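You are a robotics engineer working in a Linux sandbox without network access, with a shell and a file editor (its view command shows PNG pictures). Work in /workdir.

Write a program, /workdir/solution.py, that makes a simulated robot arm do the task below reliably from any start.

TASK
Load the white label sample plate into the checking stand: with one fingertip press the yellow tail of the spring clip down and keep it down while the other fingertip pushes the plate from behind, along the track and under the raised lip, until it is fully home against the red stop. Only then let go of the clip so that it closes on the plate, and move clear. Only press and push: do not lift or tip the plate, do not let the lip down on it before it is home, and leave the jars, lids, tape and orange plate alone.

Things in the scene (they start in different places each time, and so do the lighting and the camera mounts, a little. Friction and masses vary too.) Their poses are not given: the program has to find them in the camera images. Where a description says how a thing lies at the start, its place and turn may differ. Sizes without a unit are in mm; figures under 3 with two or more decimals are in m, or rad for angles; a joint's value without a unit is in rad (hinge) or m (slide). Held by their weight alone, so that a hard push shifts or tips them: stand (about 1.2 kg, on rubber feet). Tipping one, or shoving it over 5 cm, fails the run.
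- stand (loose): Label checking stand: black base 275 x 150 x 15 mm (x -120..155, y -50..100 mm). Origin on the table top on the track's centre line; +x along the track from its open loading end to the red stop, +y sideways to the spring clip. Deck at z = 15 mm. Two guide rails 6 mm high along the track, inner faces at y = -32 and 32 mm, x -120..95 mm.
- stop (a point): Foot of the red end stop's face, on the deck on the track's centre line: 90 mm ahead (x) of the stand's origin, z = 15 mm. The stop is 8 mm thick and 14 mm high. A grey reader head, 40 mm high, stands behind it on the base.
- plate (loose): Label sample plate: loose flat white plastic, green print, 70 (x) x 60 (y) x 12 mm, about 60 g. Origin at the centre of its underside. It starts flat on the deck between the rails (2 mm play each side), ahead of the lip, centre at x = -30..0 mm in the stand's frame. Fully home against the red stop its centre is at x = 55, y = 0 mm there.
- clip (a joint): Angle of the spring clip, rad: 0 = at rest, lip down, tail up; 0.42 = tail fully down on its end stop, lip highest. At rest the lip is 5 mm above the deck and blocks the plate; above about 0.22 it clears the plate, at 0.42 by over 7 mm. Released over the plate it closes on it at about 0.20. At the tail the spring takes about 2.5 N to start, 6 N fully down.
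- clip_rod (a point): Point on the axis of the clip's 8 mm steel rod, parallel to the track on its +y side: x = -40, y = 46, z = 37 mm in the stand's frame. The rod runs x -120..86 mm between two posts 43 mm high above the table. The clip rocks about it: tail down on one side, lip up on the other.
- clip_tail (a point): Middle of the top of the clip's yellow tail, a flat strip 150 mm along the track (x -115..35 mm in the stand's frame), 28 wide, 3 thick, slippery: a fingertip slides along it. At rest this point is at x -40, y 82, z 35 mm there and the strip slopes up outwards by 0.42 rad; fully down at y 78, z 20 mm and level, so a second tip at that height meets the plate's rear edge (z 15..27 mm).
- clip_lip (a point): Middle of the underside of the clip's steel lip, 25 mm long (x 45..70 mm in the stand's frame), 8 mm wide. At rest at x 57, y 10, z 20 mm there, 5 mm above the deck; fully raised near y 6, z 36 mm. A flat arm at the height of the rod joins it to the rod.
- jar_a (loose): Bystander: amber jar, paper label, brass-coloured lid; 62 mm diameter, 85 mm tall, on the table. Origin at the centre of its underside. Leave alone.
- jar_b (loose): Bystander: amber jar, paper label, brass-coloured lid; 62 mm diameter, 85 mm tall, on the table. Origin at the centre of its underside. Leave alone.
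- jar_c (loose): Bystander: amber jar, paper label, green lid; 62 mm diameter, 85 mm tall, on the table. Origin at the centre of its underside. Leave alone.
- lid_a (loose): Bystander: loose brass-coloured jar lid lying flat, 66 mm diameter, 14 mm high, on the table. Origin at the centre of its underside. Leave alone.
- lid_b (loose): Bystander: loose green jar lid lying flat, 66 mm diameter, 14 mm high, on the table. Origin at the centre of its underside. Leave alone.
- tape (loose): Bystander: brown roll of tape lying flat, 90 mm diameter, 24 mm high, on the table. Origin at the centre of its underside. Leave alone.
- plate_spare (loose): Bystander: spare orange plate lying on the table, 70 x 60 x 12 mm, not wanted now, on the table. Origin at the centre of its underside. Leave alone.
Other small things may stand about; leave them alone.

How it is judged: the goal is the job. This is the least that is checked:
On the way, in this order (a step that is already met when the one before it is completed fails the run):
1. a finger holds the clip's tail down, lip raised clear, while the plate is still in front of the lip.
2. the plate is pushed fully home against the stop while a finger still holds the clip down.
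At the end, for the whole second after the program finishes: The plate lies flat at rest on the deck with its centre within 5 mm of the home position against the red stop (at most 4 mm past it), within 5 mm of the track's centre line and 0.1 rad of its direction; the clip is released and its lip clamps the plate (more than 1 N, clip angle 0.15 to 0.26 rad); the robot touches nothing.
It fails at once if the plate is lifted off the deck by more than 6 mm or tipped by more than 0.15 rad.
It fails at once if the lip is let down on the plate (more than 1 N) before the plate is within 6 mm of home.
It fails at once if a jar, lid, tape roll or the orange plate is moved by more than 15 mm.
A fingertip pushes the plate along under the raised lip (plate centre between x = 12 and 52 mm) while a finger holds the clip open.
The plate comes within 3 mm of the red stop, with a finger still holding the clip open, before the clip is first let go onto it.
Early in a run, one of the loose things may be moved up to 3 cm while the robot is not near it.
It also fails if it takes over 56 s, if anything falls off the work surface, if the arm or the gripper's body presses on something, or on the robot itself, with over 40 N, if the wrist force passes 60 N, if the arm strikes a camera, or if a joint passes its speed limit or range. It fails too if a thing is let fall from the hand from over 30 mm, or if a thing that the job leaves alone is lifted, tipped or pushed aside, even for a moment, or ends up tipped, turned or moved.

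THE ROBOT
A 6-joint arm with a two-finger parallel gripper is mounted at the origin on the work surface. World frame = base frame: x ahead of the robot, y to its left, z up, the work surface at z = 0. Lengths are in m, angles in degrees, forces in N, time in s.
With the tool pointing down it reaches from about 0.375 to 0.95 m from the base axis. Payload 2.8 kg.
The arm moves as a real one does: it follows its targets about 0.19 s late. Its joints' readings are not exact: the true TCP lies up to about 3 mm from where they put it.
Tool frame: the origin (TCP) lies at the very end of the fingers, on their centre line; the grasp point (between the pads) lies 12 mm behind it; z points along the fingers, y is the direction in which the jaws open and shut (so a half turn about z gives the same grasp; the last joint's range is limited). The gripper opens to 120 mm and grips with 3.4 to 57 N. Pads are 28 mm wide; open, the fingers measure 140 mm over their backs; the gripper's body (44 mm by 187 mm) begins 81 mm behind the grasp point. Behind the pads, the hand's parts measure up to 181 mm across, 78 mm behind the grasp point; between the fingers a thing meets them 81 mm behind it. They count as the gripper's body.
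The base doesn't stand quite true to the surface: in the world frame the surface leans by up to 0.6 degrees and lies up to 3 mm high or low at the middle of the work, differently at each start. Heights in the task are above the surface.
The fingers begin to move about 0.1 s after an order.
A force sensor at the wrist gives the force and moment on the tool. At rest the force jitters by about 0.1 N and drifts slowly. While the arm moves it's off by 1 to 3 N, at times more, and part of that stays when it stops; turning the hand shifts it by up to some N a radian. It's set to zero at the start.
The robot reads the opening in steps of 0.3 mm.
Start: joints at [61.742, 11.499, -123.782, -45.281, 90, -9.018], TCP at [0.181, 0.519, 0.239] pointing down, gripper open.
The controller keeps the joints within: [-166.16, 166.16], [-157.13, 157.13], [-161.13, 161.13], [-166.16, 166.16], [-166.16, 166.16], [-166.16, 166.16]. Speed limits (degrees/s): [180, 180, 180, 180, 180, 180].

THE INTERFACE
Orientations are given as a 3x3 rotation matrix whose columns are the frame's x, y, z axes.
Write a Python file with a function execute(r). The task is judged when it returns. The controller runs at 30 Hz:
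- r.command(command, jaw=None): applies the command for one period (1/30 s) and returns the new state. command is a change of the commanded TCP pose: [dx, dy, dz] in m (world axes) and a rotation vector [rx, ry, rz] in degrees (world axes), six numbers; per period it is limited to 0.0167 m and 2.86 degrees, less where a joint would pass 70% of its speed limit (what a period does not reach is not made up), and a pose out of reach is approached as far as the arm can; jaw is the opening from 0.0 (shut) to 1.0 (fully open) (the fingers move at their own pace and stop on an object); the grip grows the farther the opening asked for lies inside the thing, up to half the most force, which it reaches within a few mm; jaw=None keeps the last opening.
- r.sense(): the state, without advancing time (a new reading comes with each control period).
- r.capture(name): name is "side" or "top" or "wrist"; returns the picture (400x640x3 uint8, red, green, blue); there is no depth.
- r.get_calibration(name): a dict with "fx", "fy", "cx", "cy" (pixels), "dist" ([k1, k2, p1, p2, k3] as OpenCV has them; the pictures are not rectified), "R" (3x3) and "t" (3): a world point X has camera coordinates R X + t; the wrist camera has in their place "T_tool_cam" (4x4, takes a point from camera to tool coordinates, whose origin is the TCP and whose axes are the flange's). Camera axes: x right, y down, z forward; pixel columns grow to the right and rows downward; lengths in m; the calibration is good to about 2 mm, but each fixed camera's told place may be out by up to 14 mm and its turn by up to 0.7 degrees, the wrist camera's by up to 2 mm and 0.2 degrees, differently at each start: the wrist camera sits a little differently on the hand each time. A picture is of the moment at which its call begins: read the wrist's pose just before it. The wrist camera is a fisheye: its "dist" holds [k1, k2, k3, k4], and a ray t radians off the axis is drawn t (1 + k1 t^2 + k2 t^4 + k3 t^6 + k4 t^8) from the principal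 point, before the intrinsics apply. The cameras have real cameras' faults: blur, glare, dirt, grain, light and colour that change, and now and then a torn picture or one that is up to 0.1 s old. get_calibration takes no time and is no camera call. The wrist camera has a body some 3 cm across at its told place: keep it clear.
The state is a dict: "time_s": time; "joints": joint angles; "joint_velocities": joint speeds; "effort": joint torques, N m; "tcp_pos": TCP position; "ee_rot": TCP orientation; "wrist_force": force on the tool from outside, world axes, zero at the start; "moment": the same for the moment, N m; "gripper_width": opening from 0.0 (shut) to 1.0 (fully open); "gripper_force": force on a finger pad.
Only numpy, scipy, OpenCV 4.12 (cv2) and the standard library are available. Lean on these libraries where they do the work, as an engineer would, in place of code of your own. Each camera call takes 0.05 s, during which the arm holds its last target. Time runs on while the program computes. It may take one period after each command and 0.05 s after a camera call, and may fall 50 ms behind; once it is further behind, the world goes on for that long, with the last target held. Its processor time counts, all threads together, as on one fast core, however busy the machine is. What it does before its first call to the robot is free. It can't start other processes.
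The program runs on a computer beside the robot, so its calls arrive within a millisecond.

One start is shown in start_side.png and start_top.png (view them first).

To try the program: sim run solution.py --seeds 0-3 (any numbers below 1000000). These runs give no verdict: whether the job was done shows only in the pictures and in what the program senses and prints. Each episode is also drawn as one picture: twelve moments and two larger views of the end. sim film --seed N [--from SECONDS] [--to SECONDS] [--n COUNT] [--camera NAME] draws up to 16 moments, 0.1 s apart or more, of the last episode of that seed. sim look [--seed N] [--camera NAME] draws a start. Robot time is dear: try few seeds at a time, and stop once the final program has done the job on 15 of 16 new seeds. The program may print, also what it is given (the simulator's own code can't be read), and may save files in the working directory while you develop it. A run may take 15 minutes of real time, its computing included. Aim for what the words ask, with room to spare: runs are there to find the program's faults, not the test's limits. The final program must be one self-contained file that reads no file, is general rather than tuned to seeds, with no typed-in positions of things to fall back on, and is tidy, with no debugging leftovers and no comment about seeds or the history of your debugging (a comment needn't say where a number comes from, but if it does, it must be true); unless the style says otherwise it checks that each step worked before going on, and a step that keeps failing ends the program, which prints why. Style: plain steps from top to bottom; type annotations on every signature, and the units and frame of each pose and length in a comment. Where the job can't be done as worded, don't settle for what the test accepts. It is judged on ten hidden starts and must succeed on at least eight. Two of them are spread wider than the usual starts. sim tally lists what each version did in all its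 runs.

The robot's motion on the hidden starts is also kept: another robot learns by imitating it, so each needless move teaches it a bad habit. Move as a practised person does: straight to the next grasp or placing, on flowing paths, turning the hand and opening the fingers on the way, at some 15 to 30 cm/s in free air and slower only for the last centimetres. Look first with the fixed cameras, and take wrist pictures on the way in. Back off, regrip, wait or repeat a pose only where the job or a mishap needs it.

View /workdir/start_side.png

View /workdir/start_top.png

```bash
cd /workdir; ls -la; sim --help; sim run --help; sim look --help; sim film --help; nproc; python3 -c "import cv2,scipy,numpy;print(cv2.__version__,scipy.__version__,numpy.__version__)"
```

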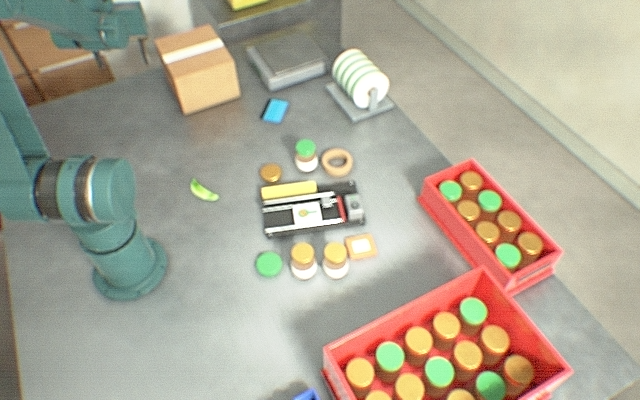

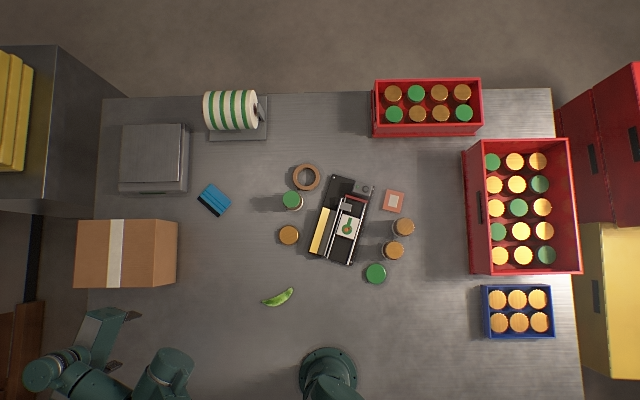

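```text
total 772
drwxr-xr-x  3 agent agent   4096 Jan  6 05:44 .
drwxr-xr-x 23 root  root    4096 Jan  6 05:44 ..
drwxr-xr-x  2 agent agent   4096 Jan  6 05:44 pics
-rw-r--r--  1 agent agent 451199 Jan  1  1970 start_side.png
-rw-r--r--  1 agent agent 320848 Jan  1  1970 start_top.png
usage: sim [-h] {run,look,film,tally} ...

positional arguments:
  {run,look,film,tally}

options:
  -h, --help            show this help message and exit
usage: sim run [-h] [--seeds SEEDS] [--film] program

positional arguments:
  program

options:
  -h, --help     show this help message and exit
  --seeds SEEDS
  --film
usage: sim look [-h] [--seed SEED] [--camera CAMERA]

options:
  -h, --help       show this help message and exit
  --seed SEED
  --camera CAMERA
usage: sim film [-h] [--seed SEED] [--from START] [--to STOP] [--n N]
                [--camera CAMERA]

options:
  -h, --help       show this help message and exit
  --seed SEED
  --from START
  --to STOP
  --n N
  --camera CAMERA
4
4.12.0 1.16.1 2.3.5
```

```bash
cd /workdir; for s in 1 2 3; do sim look --seed $s; done; sim look --seed 1 --camera wrist; ls pics
cat > probe0.py <<'E'
import numpy as np, cv2, pickle, time
def execute(r):
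    np.set_printoptions(precision=4,suppress=True)
    print(r.sense())
    for n in ["side","top","wrist"]:
        print(n,r.get_calibration(n))
    print([a for a in dir(r)])
E
sim run probe0.py --seeds 0
```

```text
picture: /workdir/pics/look_1.png
picture: /workdir/pics/look_2.png
picture: /workdir/pics/look_3.png
picture: /workdir/pics/look_4.png
look_1.png
look_2.png
look_3.png
look_4.png
seed 0: ran (1.3 s)
  peaks (forces smoothed over 0.04 s; joint_speed as a share of its limit): {'wrist_N': 0.26, 'joint_speed': 0.0}
  printed:
    {'time_s': 0.0, 'joints': array([  61.7399,   11.5131, -124.1543,  -45.0161,   89.9996,   -9.0217]), 'joint_velocities': array([ 0.052 , -0.0103, -0.1759,  0.0192, -0.1211, -0.0048]), 'effort': array([  0.0052, -41.3192,  15.1785,  -3.8271,   0.0002,   0.0137]), 'tcp_pos': array([0.1792, 0.5154, 0.2345]), 'ee_rot': array([[ 0.3295,  0.9442, -0.0054],
           [ 0.9441, -0.3295, -0.01  ],
           [-0.0112, -0.0018, -0.9999]]), 'wrist_force': array([0., 0., 0.]), 'moment': array([-0.    , -0.0005,  0.0003]), 'gripper_force': 0.0, 'gripper_width': 1.0001332445036641}
    side {'fx': 486.76, 'fy': 486.76, 'cx': 316.42, 'cy': 177.2, 'dist': array([0., 0., 0., 0., 0.]), 'R': array([[ 0.9012, -0.4333, -0.0048],
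           [-0.337 , -0.6939, -0.6364],
           [ 0.2724,  0.5751, -0.7714]]), 't': array([-0.502 ,  0.2009,  1.2526])}
    top {'fx': 359.50000000000006, 'fy': 359.11111111111114, 'cx': 327.5388888888889, 'cy': 200.0, 'dist': array([-0.0546,  0.0641,  0.0003, -0.    , -0.0207]), 'R': array([[-0.013 , -0.9999, -0.0042],
           [-0.9922,  0.0134, -0.1242],
           [ 0.1242,  0.0026, -0.9923]]), 't': array([-0.0197,  0.5587,  1.1319])}
    wrist {'fx': 419.3, 'fy': 419.0, 'cx': 319.5, 'cy': 199.5, 'dist': array([-0.012,  0.   ,  0.   ,  0.   ]), 'T_tool_cam': array([[-0.0007, -0.9621, -0.2727,  0.0758],
           [ 1.    , -0.0007, -0.0001,  0.0211],
           [-0.0001, -0.2727,  0.9621, -0.1631],
           [ 0.    ,  0.    ,  0.    ,  1.    ]])}
    ['PlanningError', '__class__', '__delattr__', '__dict__', '__dir__', '__doc__', '__eq__', '__format__', '__ge__', '__getattribute__', '__getstate__', '__gt__', '__hash__', '__init__', '__init_subclass__', '__le__', '__lt__', '__module__', '__ne__', '__new__', '__reduce__', '__reduce_ex__', '__repr__', '__setattr__', '__sizeof__', '__str__', '__subclasshook__', '__weakref__', 'capture', 'command', 'get_calibration', 'sense']
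1 run
```

View /workdir/pics/look_1.png

View /workdir/pics/look_2.png

View /workdir/pics/look_3.png

View /workdir/pics/look_4.png

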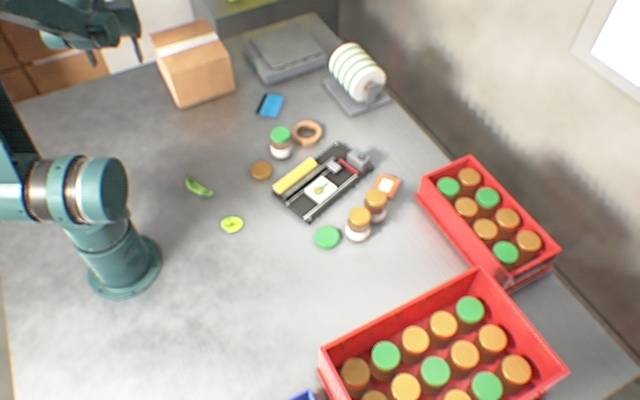

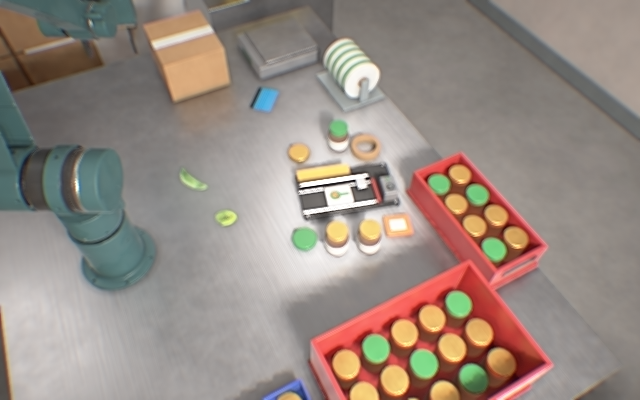

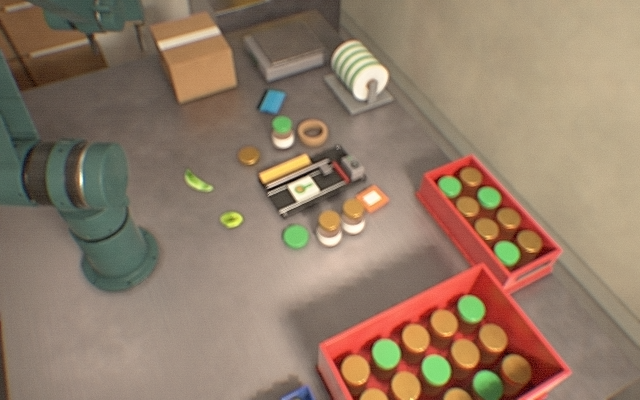

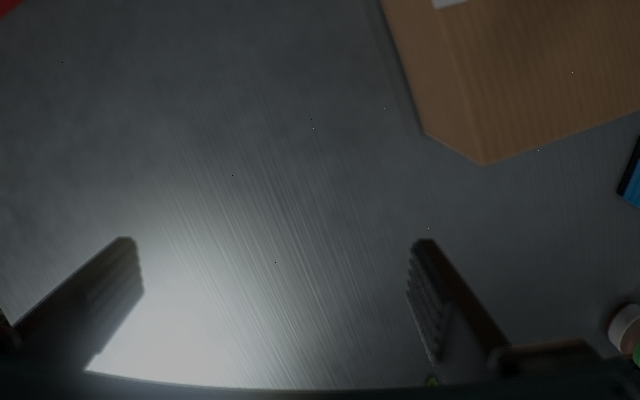

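```bash
cd /workdir; mkdir -p data; for s in $(seq 1 12); do p=$(sim look --seed $s --camera top | sed 's/picture: //'); cp $p data/top_$s.png; done
python3 -c "
import cv2,numpy as np
ims=[cv2.resize(cv2.imread(f'data/top_{s}.png')[120:320,230:430],None,fx=2,fy=2,interpolation=cv2.INTER_CUBIC) for s in range(1,13)]
cv2.imwrite('m.png',np.vstack([np.hstack(ims[i:i+4]) for i in (0,4,8)]))"
```

View /workdir/m.png

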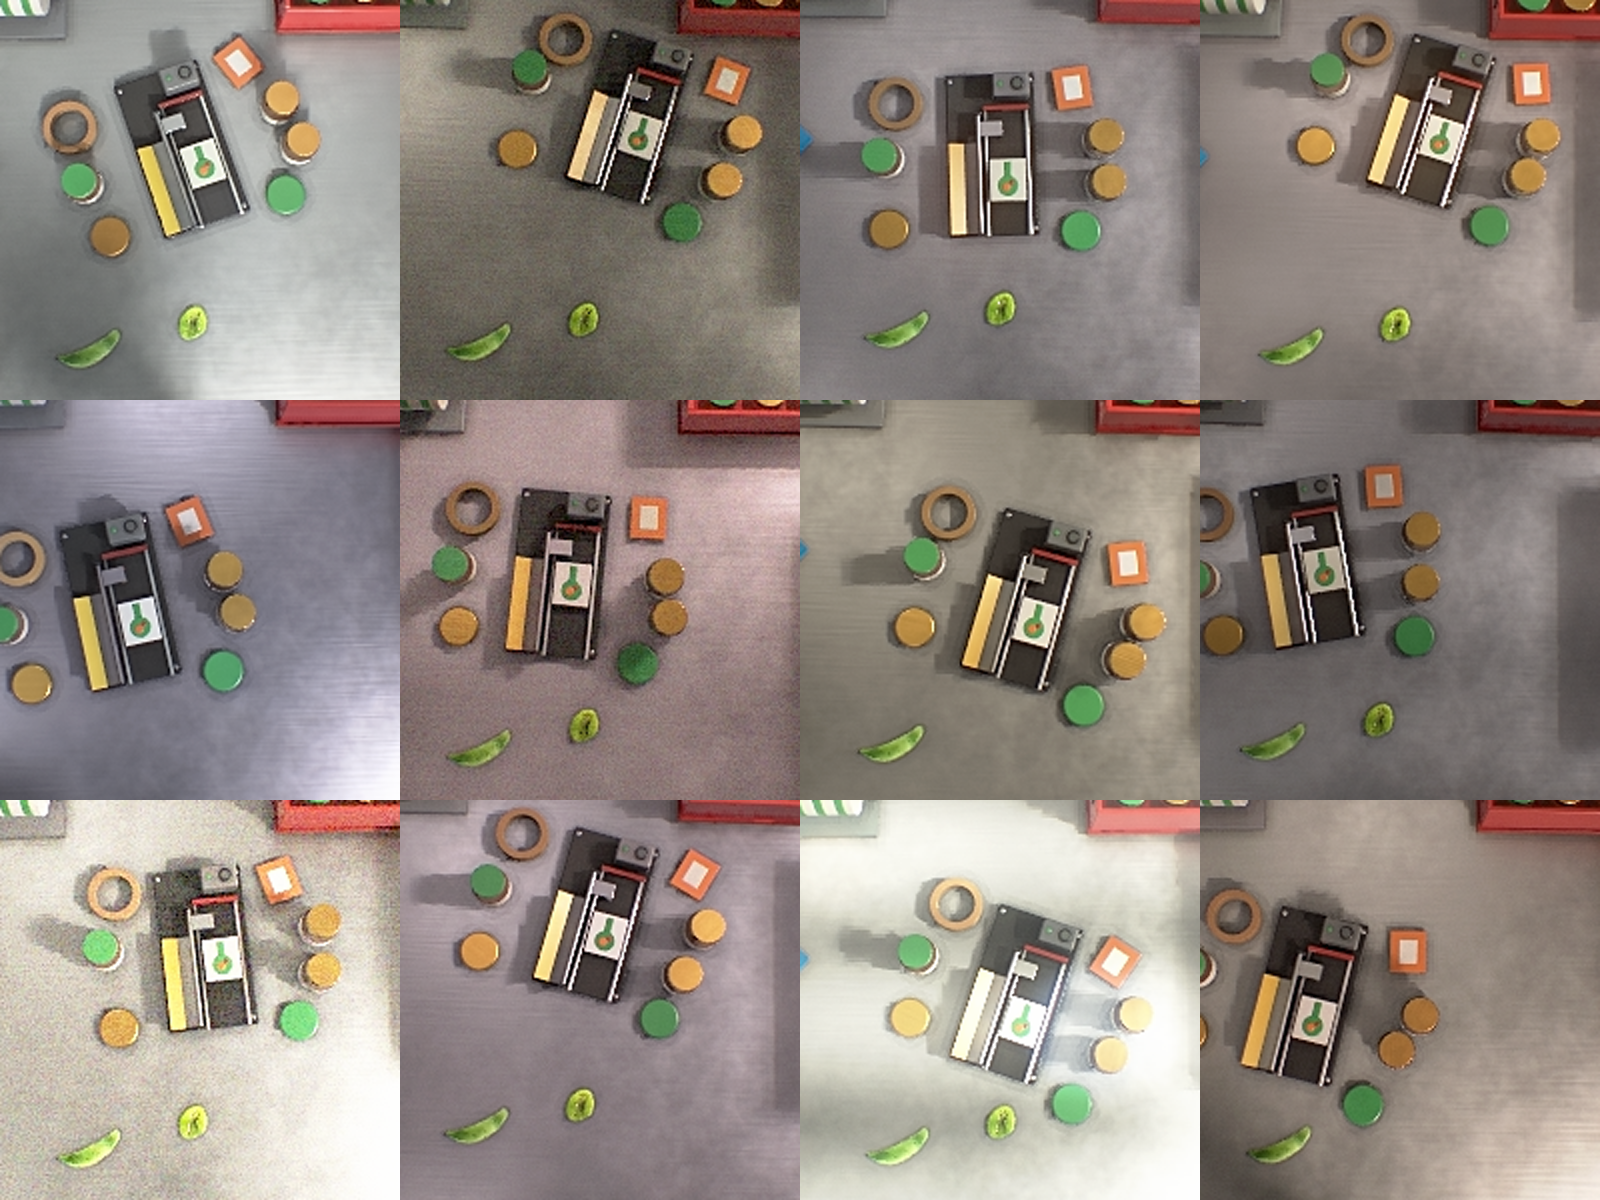

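```bash
cd /workdir; cat > coarse.py <<'E'
import numpy as np, cv2, time
CELL=0.004
def proj(P,cal):
    return cv2.projectPoints(P.reshape(-1,3),cv2.Rodrigues(np.array(cal["R"]))[0],np.array(cal["t"]),np.array([[cal["fx"],0,cal["cx"]],[0,cal["fy"],cal["cy"]],[0,0,1]]),np.array(cal["dist"]))[0].reshape(*P.shape[:-1],2)
PATCH=[(-120,155,-50,100,.1),(-120,95,-38,-32,.7),(-120,95,32,38,.7),(-120,86,42,50,.6),(-115,35,50,69,.4),(-115,35,69,95,.95),(-50,20,-30,30,.8),(45,70,6,42,.5),(90,98,-32,32,.3),(105,150,-30,30,.35)]
def template(yaw):
    n=45
    u,v=np.meshgrid(np.arange(-n,n+1)*4.,np.arange(-n,n+1)*4.,indexing='ij')
    x=np.cos(yaw)*u+np.sin(yaw)*v+17; y=-np.sin(yaw)*u+np.cos(yaw)*v+25
    t=np.full(x.shape,.5,np.float32)
    for x0,x1,y0,y1,g in PATCH: t[(x>=x0)&(x<=x1)&(y>=y0)&(y<=y1)]=g
    return band(t)
def band(a): return cv2.GaussianBlur(a,(0,0),1)-cv2.GaussianBlur(a,(0,0),6)
def find(img,cal):
    xs=np.arange(.2,1.1,CELL); ys=np.arange(-.55,.55,CELL)
    X,Y=np.meshgrid(xs,ys,indexing='ij')
    uv=proj(np.stack([X,Y,0*X+.025],-1),cal).astype(np.float32)
    g=band(cv2.remap(cv2.cvtColor(img,cv2.COLOR_RGB2GRAY).astype(np.float32),uv,None,cv2.INTER_LINEAR,borderMode=cv2.BORDER_REPLICATE))
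    res=[]
    for yaw in np.radians(np.arange(-180,180,4)):
        _,s,_,(j,i)=cv2.minMaxLoc(cv2.matchTemplate(g,template(yaw),cv2.TM_CCOEFF_NORMED))
        c,sn=np.cos(yaw),np.sin(yaw)
        res.append((s,xs[i+45]-(c*.017-sn*.025),ys[j+45]-(sn*.017+c*.025),yaw))
    res.sort(reverse=True)
    return res
if __name__=="__main__":
    cal={'fx': 359.5, 'fy': 359.11, 'cx': 327.54, 'cy': 200.0, 'dist': [-0.0546,  0.0641,  0.0003, -0.    , -0.0207], 'R': [[-0.013 , -0.9999, -0.0042],[-0.9922,  0.0134, -0.1242],[ 0.1242,  0.0026, -0.9923]], 't': [-0.0197,  0.5587,  1.1319]}
    for s in range(1,13):
        t=time.time();res=find(cv2.imread(f'data/top_{s}.png')[...,::-1].copy(),cal);b=res[0]
        o=[r for r in res if abs(r[3]-b[3])>.4][0]
        print(s,np.round(b[:3],3),round(np.degrees(b[3])),round(o[0],2),round(time.time()-t,2))
E
python3 coarse.py
cat > probe1.py <<'E'
import pickle
from scipy.spatial.transform import Rotation as Rot
E
sed '/__main__/,$d' coarse.py >> probe1.py
cat >> probe1.py <<'E'
def execute(r):
    top=r.capture("top"); cal=r.get_calibration("top")
    s,x,y,yaw=find(top,cal)[0]; print(s,x,y,np.degrees(yaw),r.sense()['time_s'])
    st=r.sense(); p=st['tcp_pos'].copy(); R=Rot.from_matrix(st['ee_rot'])
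    Rz=Rot.from_euler('z',yaw); Rg=Rz*Rot.from_euler('x',np.pi)
    D=dict(top=top,cal=cal,wc=r.get_calibration("wrist"),pose=(x,y,yaw),pics=[],log=[])
    def go(q,T,jaw):
        nonlocal p,R
        g=np.array([x,y,0])+Rz.apply(q); d=g-p; w=(Rg*R.inv()).as_rotvec(degrees=True)
        n=int(T*30); u=np.linspace(0,1,n+1); u=u**3*(10-15*u+6*u*u)
        for du in np.diff(u):
            p=p+d*du
            D['log'].append((p,r.command(np.r_[d*du,w*du],jaw)))
        R=Rg
        for i in range(15): D['log'].append((p,r.command(np.zeros(6),jaw)))
        st=r.sense(); print(p,st['tcp_pos']-p,(Rot.from_matrix(st['ee_rot'])*Rg.inv()).as_rotvec(degrees=True),st['wrist_force'],st['gripper_width'])
        D['pics'].append((st,r.capture("wrist")))
    go([-.06,.04,.2],3.5,.6); go([-.08,.04,.13],1,.6); go([-.08,.04,.07],1,.6)
    D['side']=r.capture('side')
    pickle.dump(D,open(f'data/p1_{int(x*1000)}_{int(y*1000)}.pkl','wb'))
E
sim run probe1.py --seeds 1,11 || sim run probe1.py --seeds 1; ls data
```

```text
1 [ 0.708  0.571 -0.035] 16 0.31 0.24
2 [ 0.672  0.617 -0.105] -16 0.36 0.24
3 [ 0.647  0.547 -0.047] 0 0.34 0.22
4 [ 0.692  0.607 -0.108] -20 0.34 0.22
5 [0.686 0.481 0.07 ] 12 0.34 0.25
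6 [0.588 0.529 0.014] -4 0.32 0.22
7 [ 0.733  0.473 -0.093] -16 0.33 0.22
8 [0.662 0.557 0.094] 12 0.33 0.22
9 [ 0.666  0.575 -0.065] 8 0.31 0.22
10 [ 0.733  0.617 -0.049] -16 0.36 0.22
11 [ 0.669  0.479 -0.076] -20 0.29 0.22
12 [0.731 0.481 0.103] -16 0.32 0.23
seed 1: ran (8.71 s, 0.16 s of it while the program computed)
  peaks (forces smoothed over 0.04 s; joint_speed as a share of its limit): {'wrist_N': 1.64, 'joint_speed': 0.23}
  printed:
    0.71660315990448 0.5585494850644739 -0.006717377447346497 16.0 0.2083
    [0.48984829 0.01519485 0.2       ] [0.00242753 0.00441603 0.00670294] [ 1.11129146e-01 -9.44931368e-01  6.95920736e-04] [-0.34976698  0.35037863  0.38628577] 0.5996002664890073
    [0.47062306 0.0096821  0.13      ] [0.00277882 0.00444281 0.00700339] [ 0.12475995 -0.98174267  0.00334451] [-0.48878534  0.3908187   0.51080305] 0.5996002664890073
    [0.47062306 0.0096821  0.07      ] [0.00270411 0.00441186 0.00693289] [ 0.12525838 -0.97493465 -0.00202018] [-0.25680794  0.26630219  0.84961524] 0.5996002664890073
seed 11: ran (8.71 s, 0.16 s of it while the program computed)
  peaks (forces smoothed over 0.04 s; joint_speed as a share of its limit): {'wrist_N': 1.67, 'joint_speed': 0.25}
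  printed:
    0.6725074052810669 0.4594747218634981 -0.05567797308311093 -20.0 0.2083
    [0.41677397 0.00243094 0.2       ] [0.00228525 0.00441756 0.00664227] [-0.46150192 -0.8139143   0.00829804] [-0.02269385  0.30750312  0.57237844] 0.5996002664890073
    [0.39798012 0.00927134 0.13      ] [0.0029037  0.00415033 0.00706955] [-0.46960763 -0.88781974 -0.01363325] [ 0.04111589 -0.08793732  0.52261302] 0.5996002664890073
    [0.39798012 0.00927134 0.07      ] [0.00292599 0.00432014 0.00698951] [-0.46824605 -0.89054164  0.00766782] [0.04179384 0.48186307 0.60285394] 0.5996002664890073
seed 1 drawn, picture: /workdir/pics/film_3_1.png
seed 11 drawn, picture: /workdir/pics/film_3_11.png
2 run
p1_459_-55.pkl
p1_558_-6.pkl
top_1.png
top_10.png
top_11.png
top_12.png
top_2.png
top_3.png
top_4.png
top_5.png
top_6.png
top_7.png
top_8.png
top_9.png
```

```bash
cd /workdir; python3 -c "
import cv2,numpy as np,pickle,glob
rows=[]
for f in sorted(glob.glob('data/p1*')):
    D=pickle.load(open(f,'rb')); rows.append(np.vstack([im[...,::-1] for s,im in D['pics']])); print(D['pics'][-1][0]['joints'], D['wc'])
cv2.imwrite('m.png',np.hstack(rows))"
```

View /workdir/m.png

View /workdir/pics/film_3_11.png

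```text
[ -10.28698524   33.32354947 -153.25549554  -97.53891958   89.69839084
    9.70282025] {'fx': 419.3, 'fy': 419.0, 'cx': 319.5, 'cy': 199.5, 'dist': array([-0.012,  0.   ,  0.   ,  0.   ]), 'T_tool_cam': array([[-7.28744436e-04, -9.62111713e-01, -2.72654582e-01,
         7.58215073e-02],
       [ 9.99999732e-01, -7.19546336e-04, -1.33723346e-04,
         2.10650222e-02],
       [-6.75308075e-05, -2.72654606e-01,  9.62111980e-01,
        -1.63085794e-01],
       [ 0.00000000e+00,  0.00000000e+00,  0.00000000e+00,
         1.00000000e+00]])}
[  -8.92823778   33.07813836 -141.84429974  -85.86613229   90.27501882
  -24.92395264] {'fx': 419.3, 'fy': 419.0, 'cx': 319.5, 'cy': 199.5, 'dist': array([-0.012,  0.   ,  0.   ,  0.   ]), 'T_tool_cam': array([[-7.28744436e-04, -9.62111713e-01, -2.72654582e-01,
         7.58203361e-02],
       [ 9.99999732e-01, -7.19546336e-04, -1.33723346e-04,
         2.10622691e-02],
       [-6.75308075e-05, -2.72654606e-01,  9.62111980e-01,
        -1.63088939e-01],
       [ 0.00000000e+00,  0.00000000e+00,  0.00000000e+00,
         1.00000000e+00]])}
```

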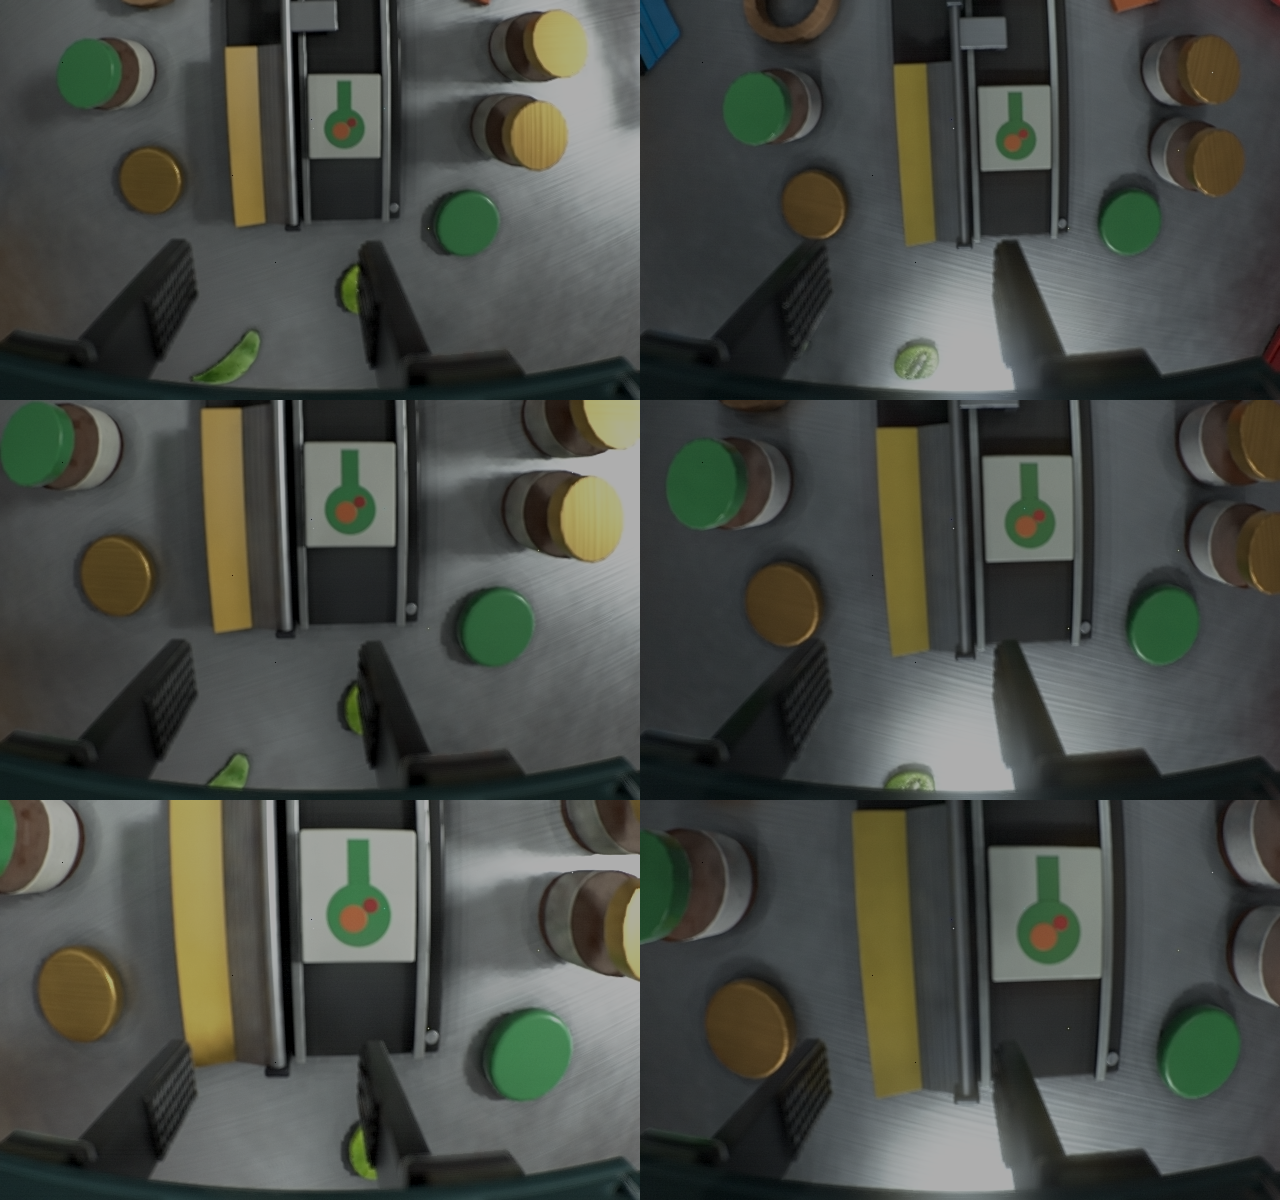

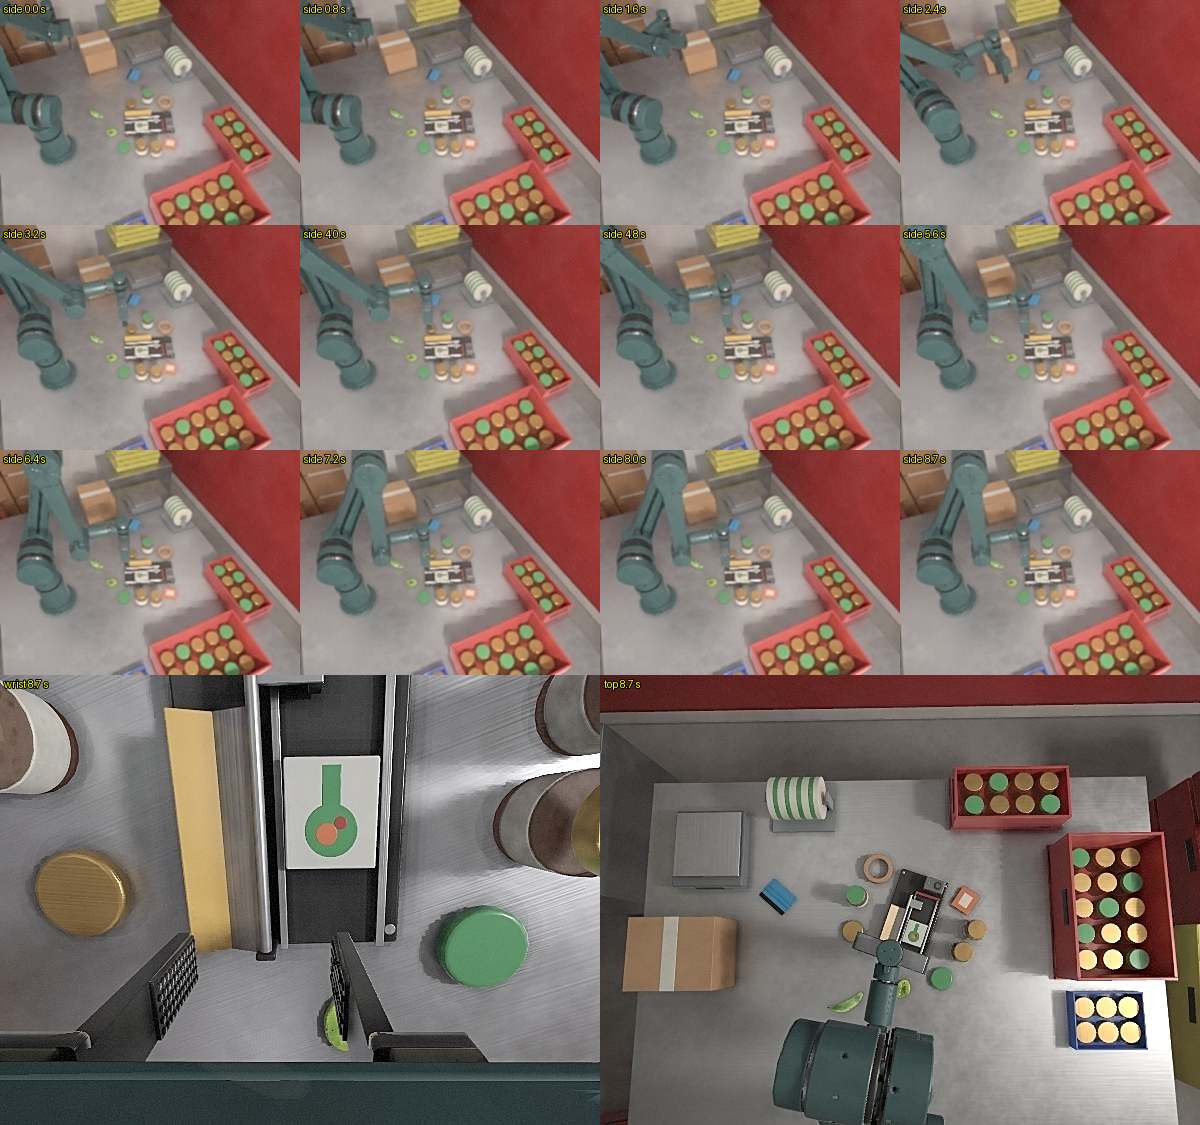

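```bash
cd /workdir; cat > an.py <<'E'
import pickle,glob,numpy as np
from scipy.optimize import least_squares
np.set_printoptions(precision=2,suppress=True,linewidth=200)
J=[];P=[]
for f in sorted(glob.glob('data/p1*')):
    D=pickle.load(open(f,'rb'))
    t=np.array([s['time_s'] for p,s in D['log']]);c=np.array([p for p,s in D['log']]);x=np.array([s['tcp_pos'] for p,s in D['log']])
    J+=[s['joints'] for p,s in D['log']];P+=list(x)
    for lag in (.13,.15,.17,.19,.21):
        cd=np.stack([np.interp(t-lag,t,c[:,k]) for k in range(3)],1); print(lag,(x-cd).std(0)*1e3)
    cd=np.stack([np.interp(t-.17,t,c[:,k]) for k in range(3)],1)
    for i in range(0,len(t),8): print(round(t[i],2),(x-cd)[i]*1e3,D['log'][i][1]['wrist_force'])
J=np.radians(J);P=np.array(P)
def fk(p,J):
    a=J[:,1];b=J[:,1]-J[:,2];c=b+J[:,3]
    r=p[0]*np.sin(a)+p[1]*np.sin(b)+p[2]*np.sin(c)+p[3]*np.cos(c)+p[6]
    z=p[4]+p[0]*np.cos(a)+p[1]*np.cos(b)+p[2]*np.cos(c)-p[3]*np.sin(c)
    return r,z
def res(p):
    r,z=fk(p,J); rr=P[:,0]*np.cos(J[:,0])+P[:,1]*np.sin(J[:,0]); return np.r_[r-rr,z-P[:,2],p[6]*.01,p[5]]
s=least_squares(res,[.5,.4,.15,.25,.2,0,0]);print(s.x*1e3,np.abs(s.fun).max(),np.mean(-P[:,0]*np.sin(J[:,0])+P[:,1]*np.cos(J[:,0])))
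for j2 in range(20,55,3):
  for j3 in (-161.1,-158):
    j=np.radians([[0,j2,j3,90-j2+j3]]);print(j2,j3,np.array(fk(s.x,j)).ravel()*1e3)
E
python3 an.py
```

```bash
cd /workdir; for s in $(seq 13 50); do p=$(sim look --seed $s --camera top | sed 's/picture: //'); cp $p data/top_$s.png; done; sed -i 's/range(1,13)/range(13,51)/' coarse.py; python3 coarse.py
```

```text
0.13 [3.09 5.27 2.76]
0.15 [2.36 3.37 2.3 ]
0.17 [1.87 1.74 1.99]
0.19 [1.82 1.63 1.9 ]
0.21 [2.23 3.21 2.05]
0.24 [0.18 0.33 0.47] [-0.26  0.26  0.62]
0.51 [-0.09  0.28  0.05] [ 0.01 -0.27  0.11]
0.78 [1.8  4.55 5.87] [0.8  0.69 0.41]
1.04 [2.45 3.84 6.52] [-0.55  1.36  0.43]
1.31 [2.73 4.07 6.92] [-0.88  0.74  1.17]
1.58 [2.81 4.73 7.29] [-1.48 -0.22  1.9 ]
1.84 [2.82 5.49 7.69] [ 1.31 -2.76  1.  ]
2.11 [2.79 6.18 7.93] [0.59 0.62 1.9 ]
2.38 [2.62 6.79 8.07] [ 2.08  0.78 -0.35]
2.64 [ 3.31  7.06 11.17] [0.62 0.68 1.9 ]
2.91 [-1.66  6.72  7.64] [-0.19  0.11  1.14]
3.18 [-1.57  6.49  7.82] [-1.23  0.49  0.14]
3.44 [0.89 5.89 7.04] [ 1.28 -0.19  0.8 ]
3.71 [1.78 5.32 6.65] [-0.45  0.85  0.87]
3.98 [2.22 4.54 6.65] [0.04 0.62 0.64]
4.29 [2.3  4.39 6.64] [0.05 0.58 0.65]
4.56 [4.66 3.91 7.74] [-0.79  0.39  0.42]
4.82 [6.09 2.66 8.52] [-0.32  0.55  0.55]
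5.09 [6.51 0.99 9.45] [-2.03  0.72  0.68]
5.36 [5.38 1.43 8.65] [-0.14  0.62  0.22]
5.62 [3.36 3.77 7.34] [-0.21  0.41  0.57]
5.94 [2.63 4.33 6.86] [0.09 0.18 0.7 ]
6.21 [3.   4.33 6.07] [-0.04  0.84  1.34]
6.48 [3.15 4.26 6.95] [-1.63  1.23 -0.34]
6.74 [2.43 4.37 7.37] [0.75 1.2  0.97]
7.01 [2.76 4.34 7.11] [-0.06  0.53  0.55]
7.28 [2.96 4.3  7.01] [-0.14  0.64  0.67]
0.13 [3.62 4.74 2.66]
0.15 [2.58 2.89 2.22]
0.17 [1.83 1.3  1.94]
0.19 [1.78 1.57 1.89]
0.21 [2.47 3.27 2.08]
0.24 [0.16 0.32 0.45] [0.76 0.6  0.81]
0.51 [-0.14  0.26  0.04] [0.13 0.62 0.58]
0.78 [2.04 4.69 6.  ] [ 0.04  1.23 -0.38]
1.04 [2.66 3.82 6.5 ] [-0.67  0.19  2.23]
1.31 [2.86 4.1  6.85] [-0.9   1.04  2.48]
1.58 [2.76 4.9  7.23] [-0.6   2.16 -1.17]
1.84 [2.66 5.74 7.57] [0.18 1.19 4.35]
2.11 [2.54 6.39 7.79] [-1.38  1.33 -0.06]
2.38 [ 3.04  6.92 10.84] [-0.06  0.86  2.63]
2.64 [-1.71  5.93  7.86] [1.01 0.62 1.57]
2.91 [-1.88  5.69  8.07] [-0.61 -0.54  0.26]
3.18 [-0.98  5.52  7.97] [ 0.17 -0.63  0.22]
3.44 [0.97 5.55 6.8 ] [ 0.24 -0.27  1.79]
3.71 [1.82 5.13 6.67] [-0.24  0.22  0.15]
3.98 [2.33 4.58 6.71] [-0.53  0.49  0.32]
4.29 [2.44 4.42 6.71] [-0.42  0.49  0.37]
4.56 [4.35 4.03 7.47] [-0.06  0.29  1.25]
4.82 [5.03 3.92 7.82] [0.01 0.7  0.19]
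5.09 [5.38 4.   8.98] [-0.93  0.52  0.72]
5.36 [4.18 4.15 8.31] [-0.42 -0.24  0.42]
5.62 [3.1  4.38 7.27] [-0.43  0.36  0.65]
5.94 [2.58 4.43 6.8 ] [-0.52  0.27  0.74]
6.21 [2.93 4.41 6.03] [-0.55  0.66  1.4 ]
6.48 [2.75 4.42 6.64] [ 0.2  -0.16 -0.3 ]
6.74 [2.15 4.49 7.27] [-0.37 -0.73  0.95]
7.01 [2.58 4.42 7.16] [-0.29  0.13  0.57]
7.28 [2.72 4.41 6.97] [-0.15 -0.01  0.48]
[419.34 369.02 200.03 240.03 329.83   0.    -0.08] 2.3640963465465514e-06 0.08605239693119184
20 -161.1 [336.29 114.9 ]
20 -158 [356.25 115.06]
23 -161.1 [337.42 107.73]
23 -158 [357.36 106.84]
26 -161.1 [338.17 100.51]
26 -158 [358.04  98.58]
29 -161.1 [338.54  93.26]
29 -158 [358.28  90.3 ]
32 -161.1 [338.53  86.01]
32 -158 [358.09  82.01]
35 -161.1 [338.14  78.76]
35 -158 [357.46  73.74]
38 -161.1 [337.37  71.54]
38 -158 [356.41  65.52]
41 -161.1 [336.23  64.37]
41 -158 [354.92  57.37]
44 -161.1 [334.71  57.28]
44 -158 [353.01  49.3 ]
47 -161.1 [332.82  50.27]
47 -158 [350.68  41.35]
50 -161.1 [330.57  43.37]
50 -158 [347.94  33.52]
53 -161.1 [327.96  36.6 ]
53 -158 [344.79  25.86]
```

```text
13 [0.678 0.529 0.146] -4 0.29 0.24
14 [ 0.675  0.557 -0.126] 12 0.3 0.18
15 [ 0.612  0.509 -0.122] -4 0.33 0.15
16 [ 0.718  0.477 -0.01 ] -4 0.34 0.24
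17 [ 0.678  0.5   -0.16 ] -8 0.31 0.26
18 [0.645 0.527 0.06 ] -20 0.3 0.27
19 [0.738 0.581 0.058] 12 0.28 0.24
20 [0.734 0.515 0.053] 0 0.37 0.24
21 [0.712 0.529 0.115] -16 0.37 0.26
22 [ 0.667  0.501 -0.096] 4 0.32 0.2
23 [ 0.731  0.625 -0.001] -16 0.37 0.15
24 [0.719 0.489 0.01 ] -4 0.35 0.15
25 [ 0.602  0.601 -0.07 ] -4 0.29 0.15
26 [ 0.654  0.499 -0.193] 8 0.31 0.21
27 [ 0.639  0.58  -0.068] -8 0.35 0.19
28 [ 0.739  0.515 -0.099] 16 0.37 0.19
29 [ 0.658  0.582 -0.107] -12 0.36 0.16
30 [ 0.638  0.513 -0.12 ] 4 0.27 0.18
31 [ 0.681  0.581 -0.13 ] -4 0.38 0.21
32 [0.684 0.532 0.052] -8 0.35 0.25
33 [ 0.708  0.554 -0.111] -12 0.37 0.24
34 [0.698 0.553 0.156] 4 0.32 0.25
35 [0.613 0.575 0.041] 16 0.31 0.25
36 [ 0.724  0.533 -0.054] -4 0.38 0.27
37 [0.675 0.571 0.051] 8 0.31 0.25
38 [0.65  0.605 0.012] 4 0.32 0.24
39 [0.698 0.504 0.104] -8 0.38 0.27
40 [ 0.671  0.601 -0.077] -16 0.33 0.25
41 [0.647 0.585 0.118] 12 0.3 0.24
42 [0.65  0.553 0.012] 4 0.31 0.27
43 [ 0.712  0.557 -0.146] 12 0.36 0.25
44 [ 0.678  0.557 -0.175] 20 0.34 0.25
45 [ 0.671  0.529 -0.15 ] 12 0.32 0.24
46 [0.687 0.566 0.021] -12 0.34 0.25
47 [ 0.649  0.589 -0.055] 20 0.4 0.24
48 [0.702 0.497 0.004] 4 0.29 0.25
49 [ 0.716  0.525 -0.048] 4 0.33 0.19
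50 [0.659 0.559 0.041] 16 0.3 0.24
```

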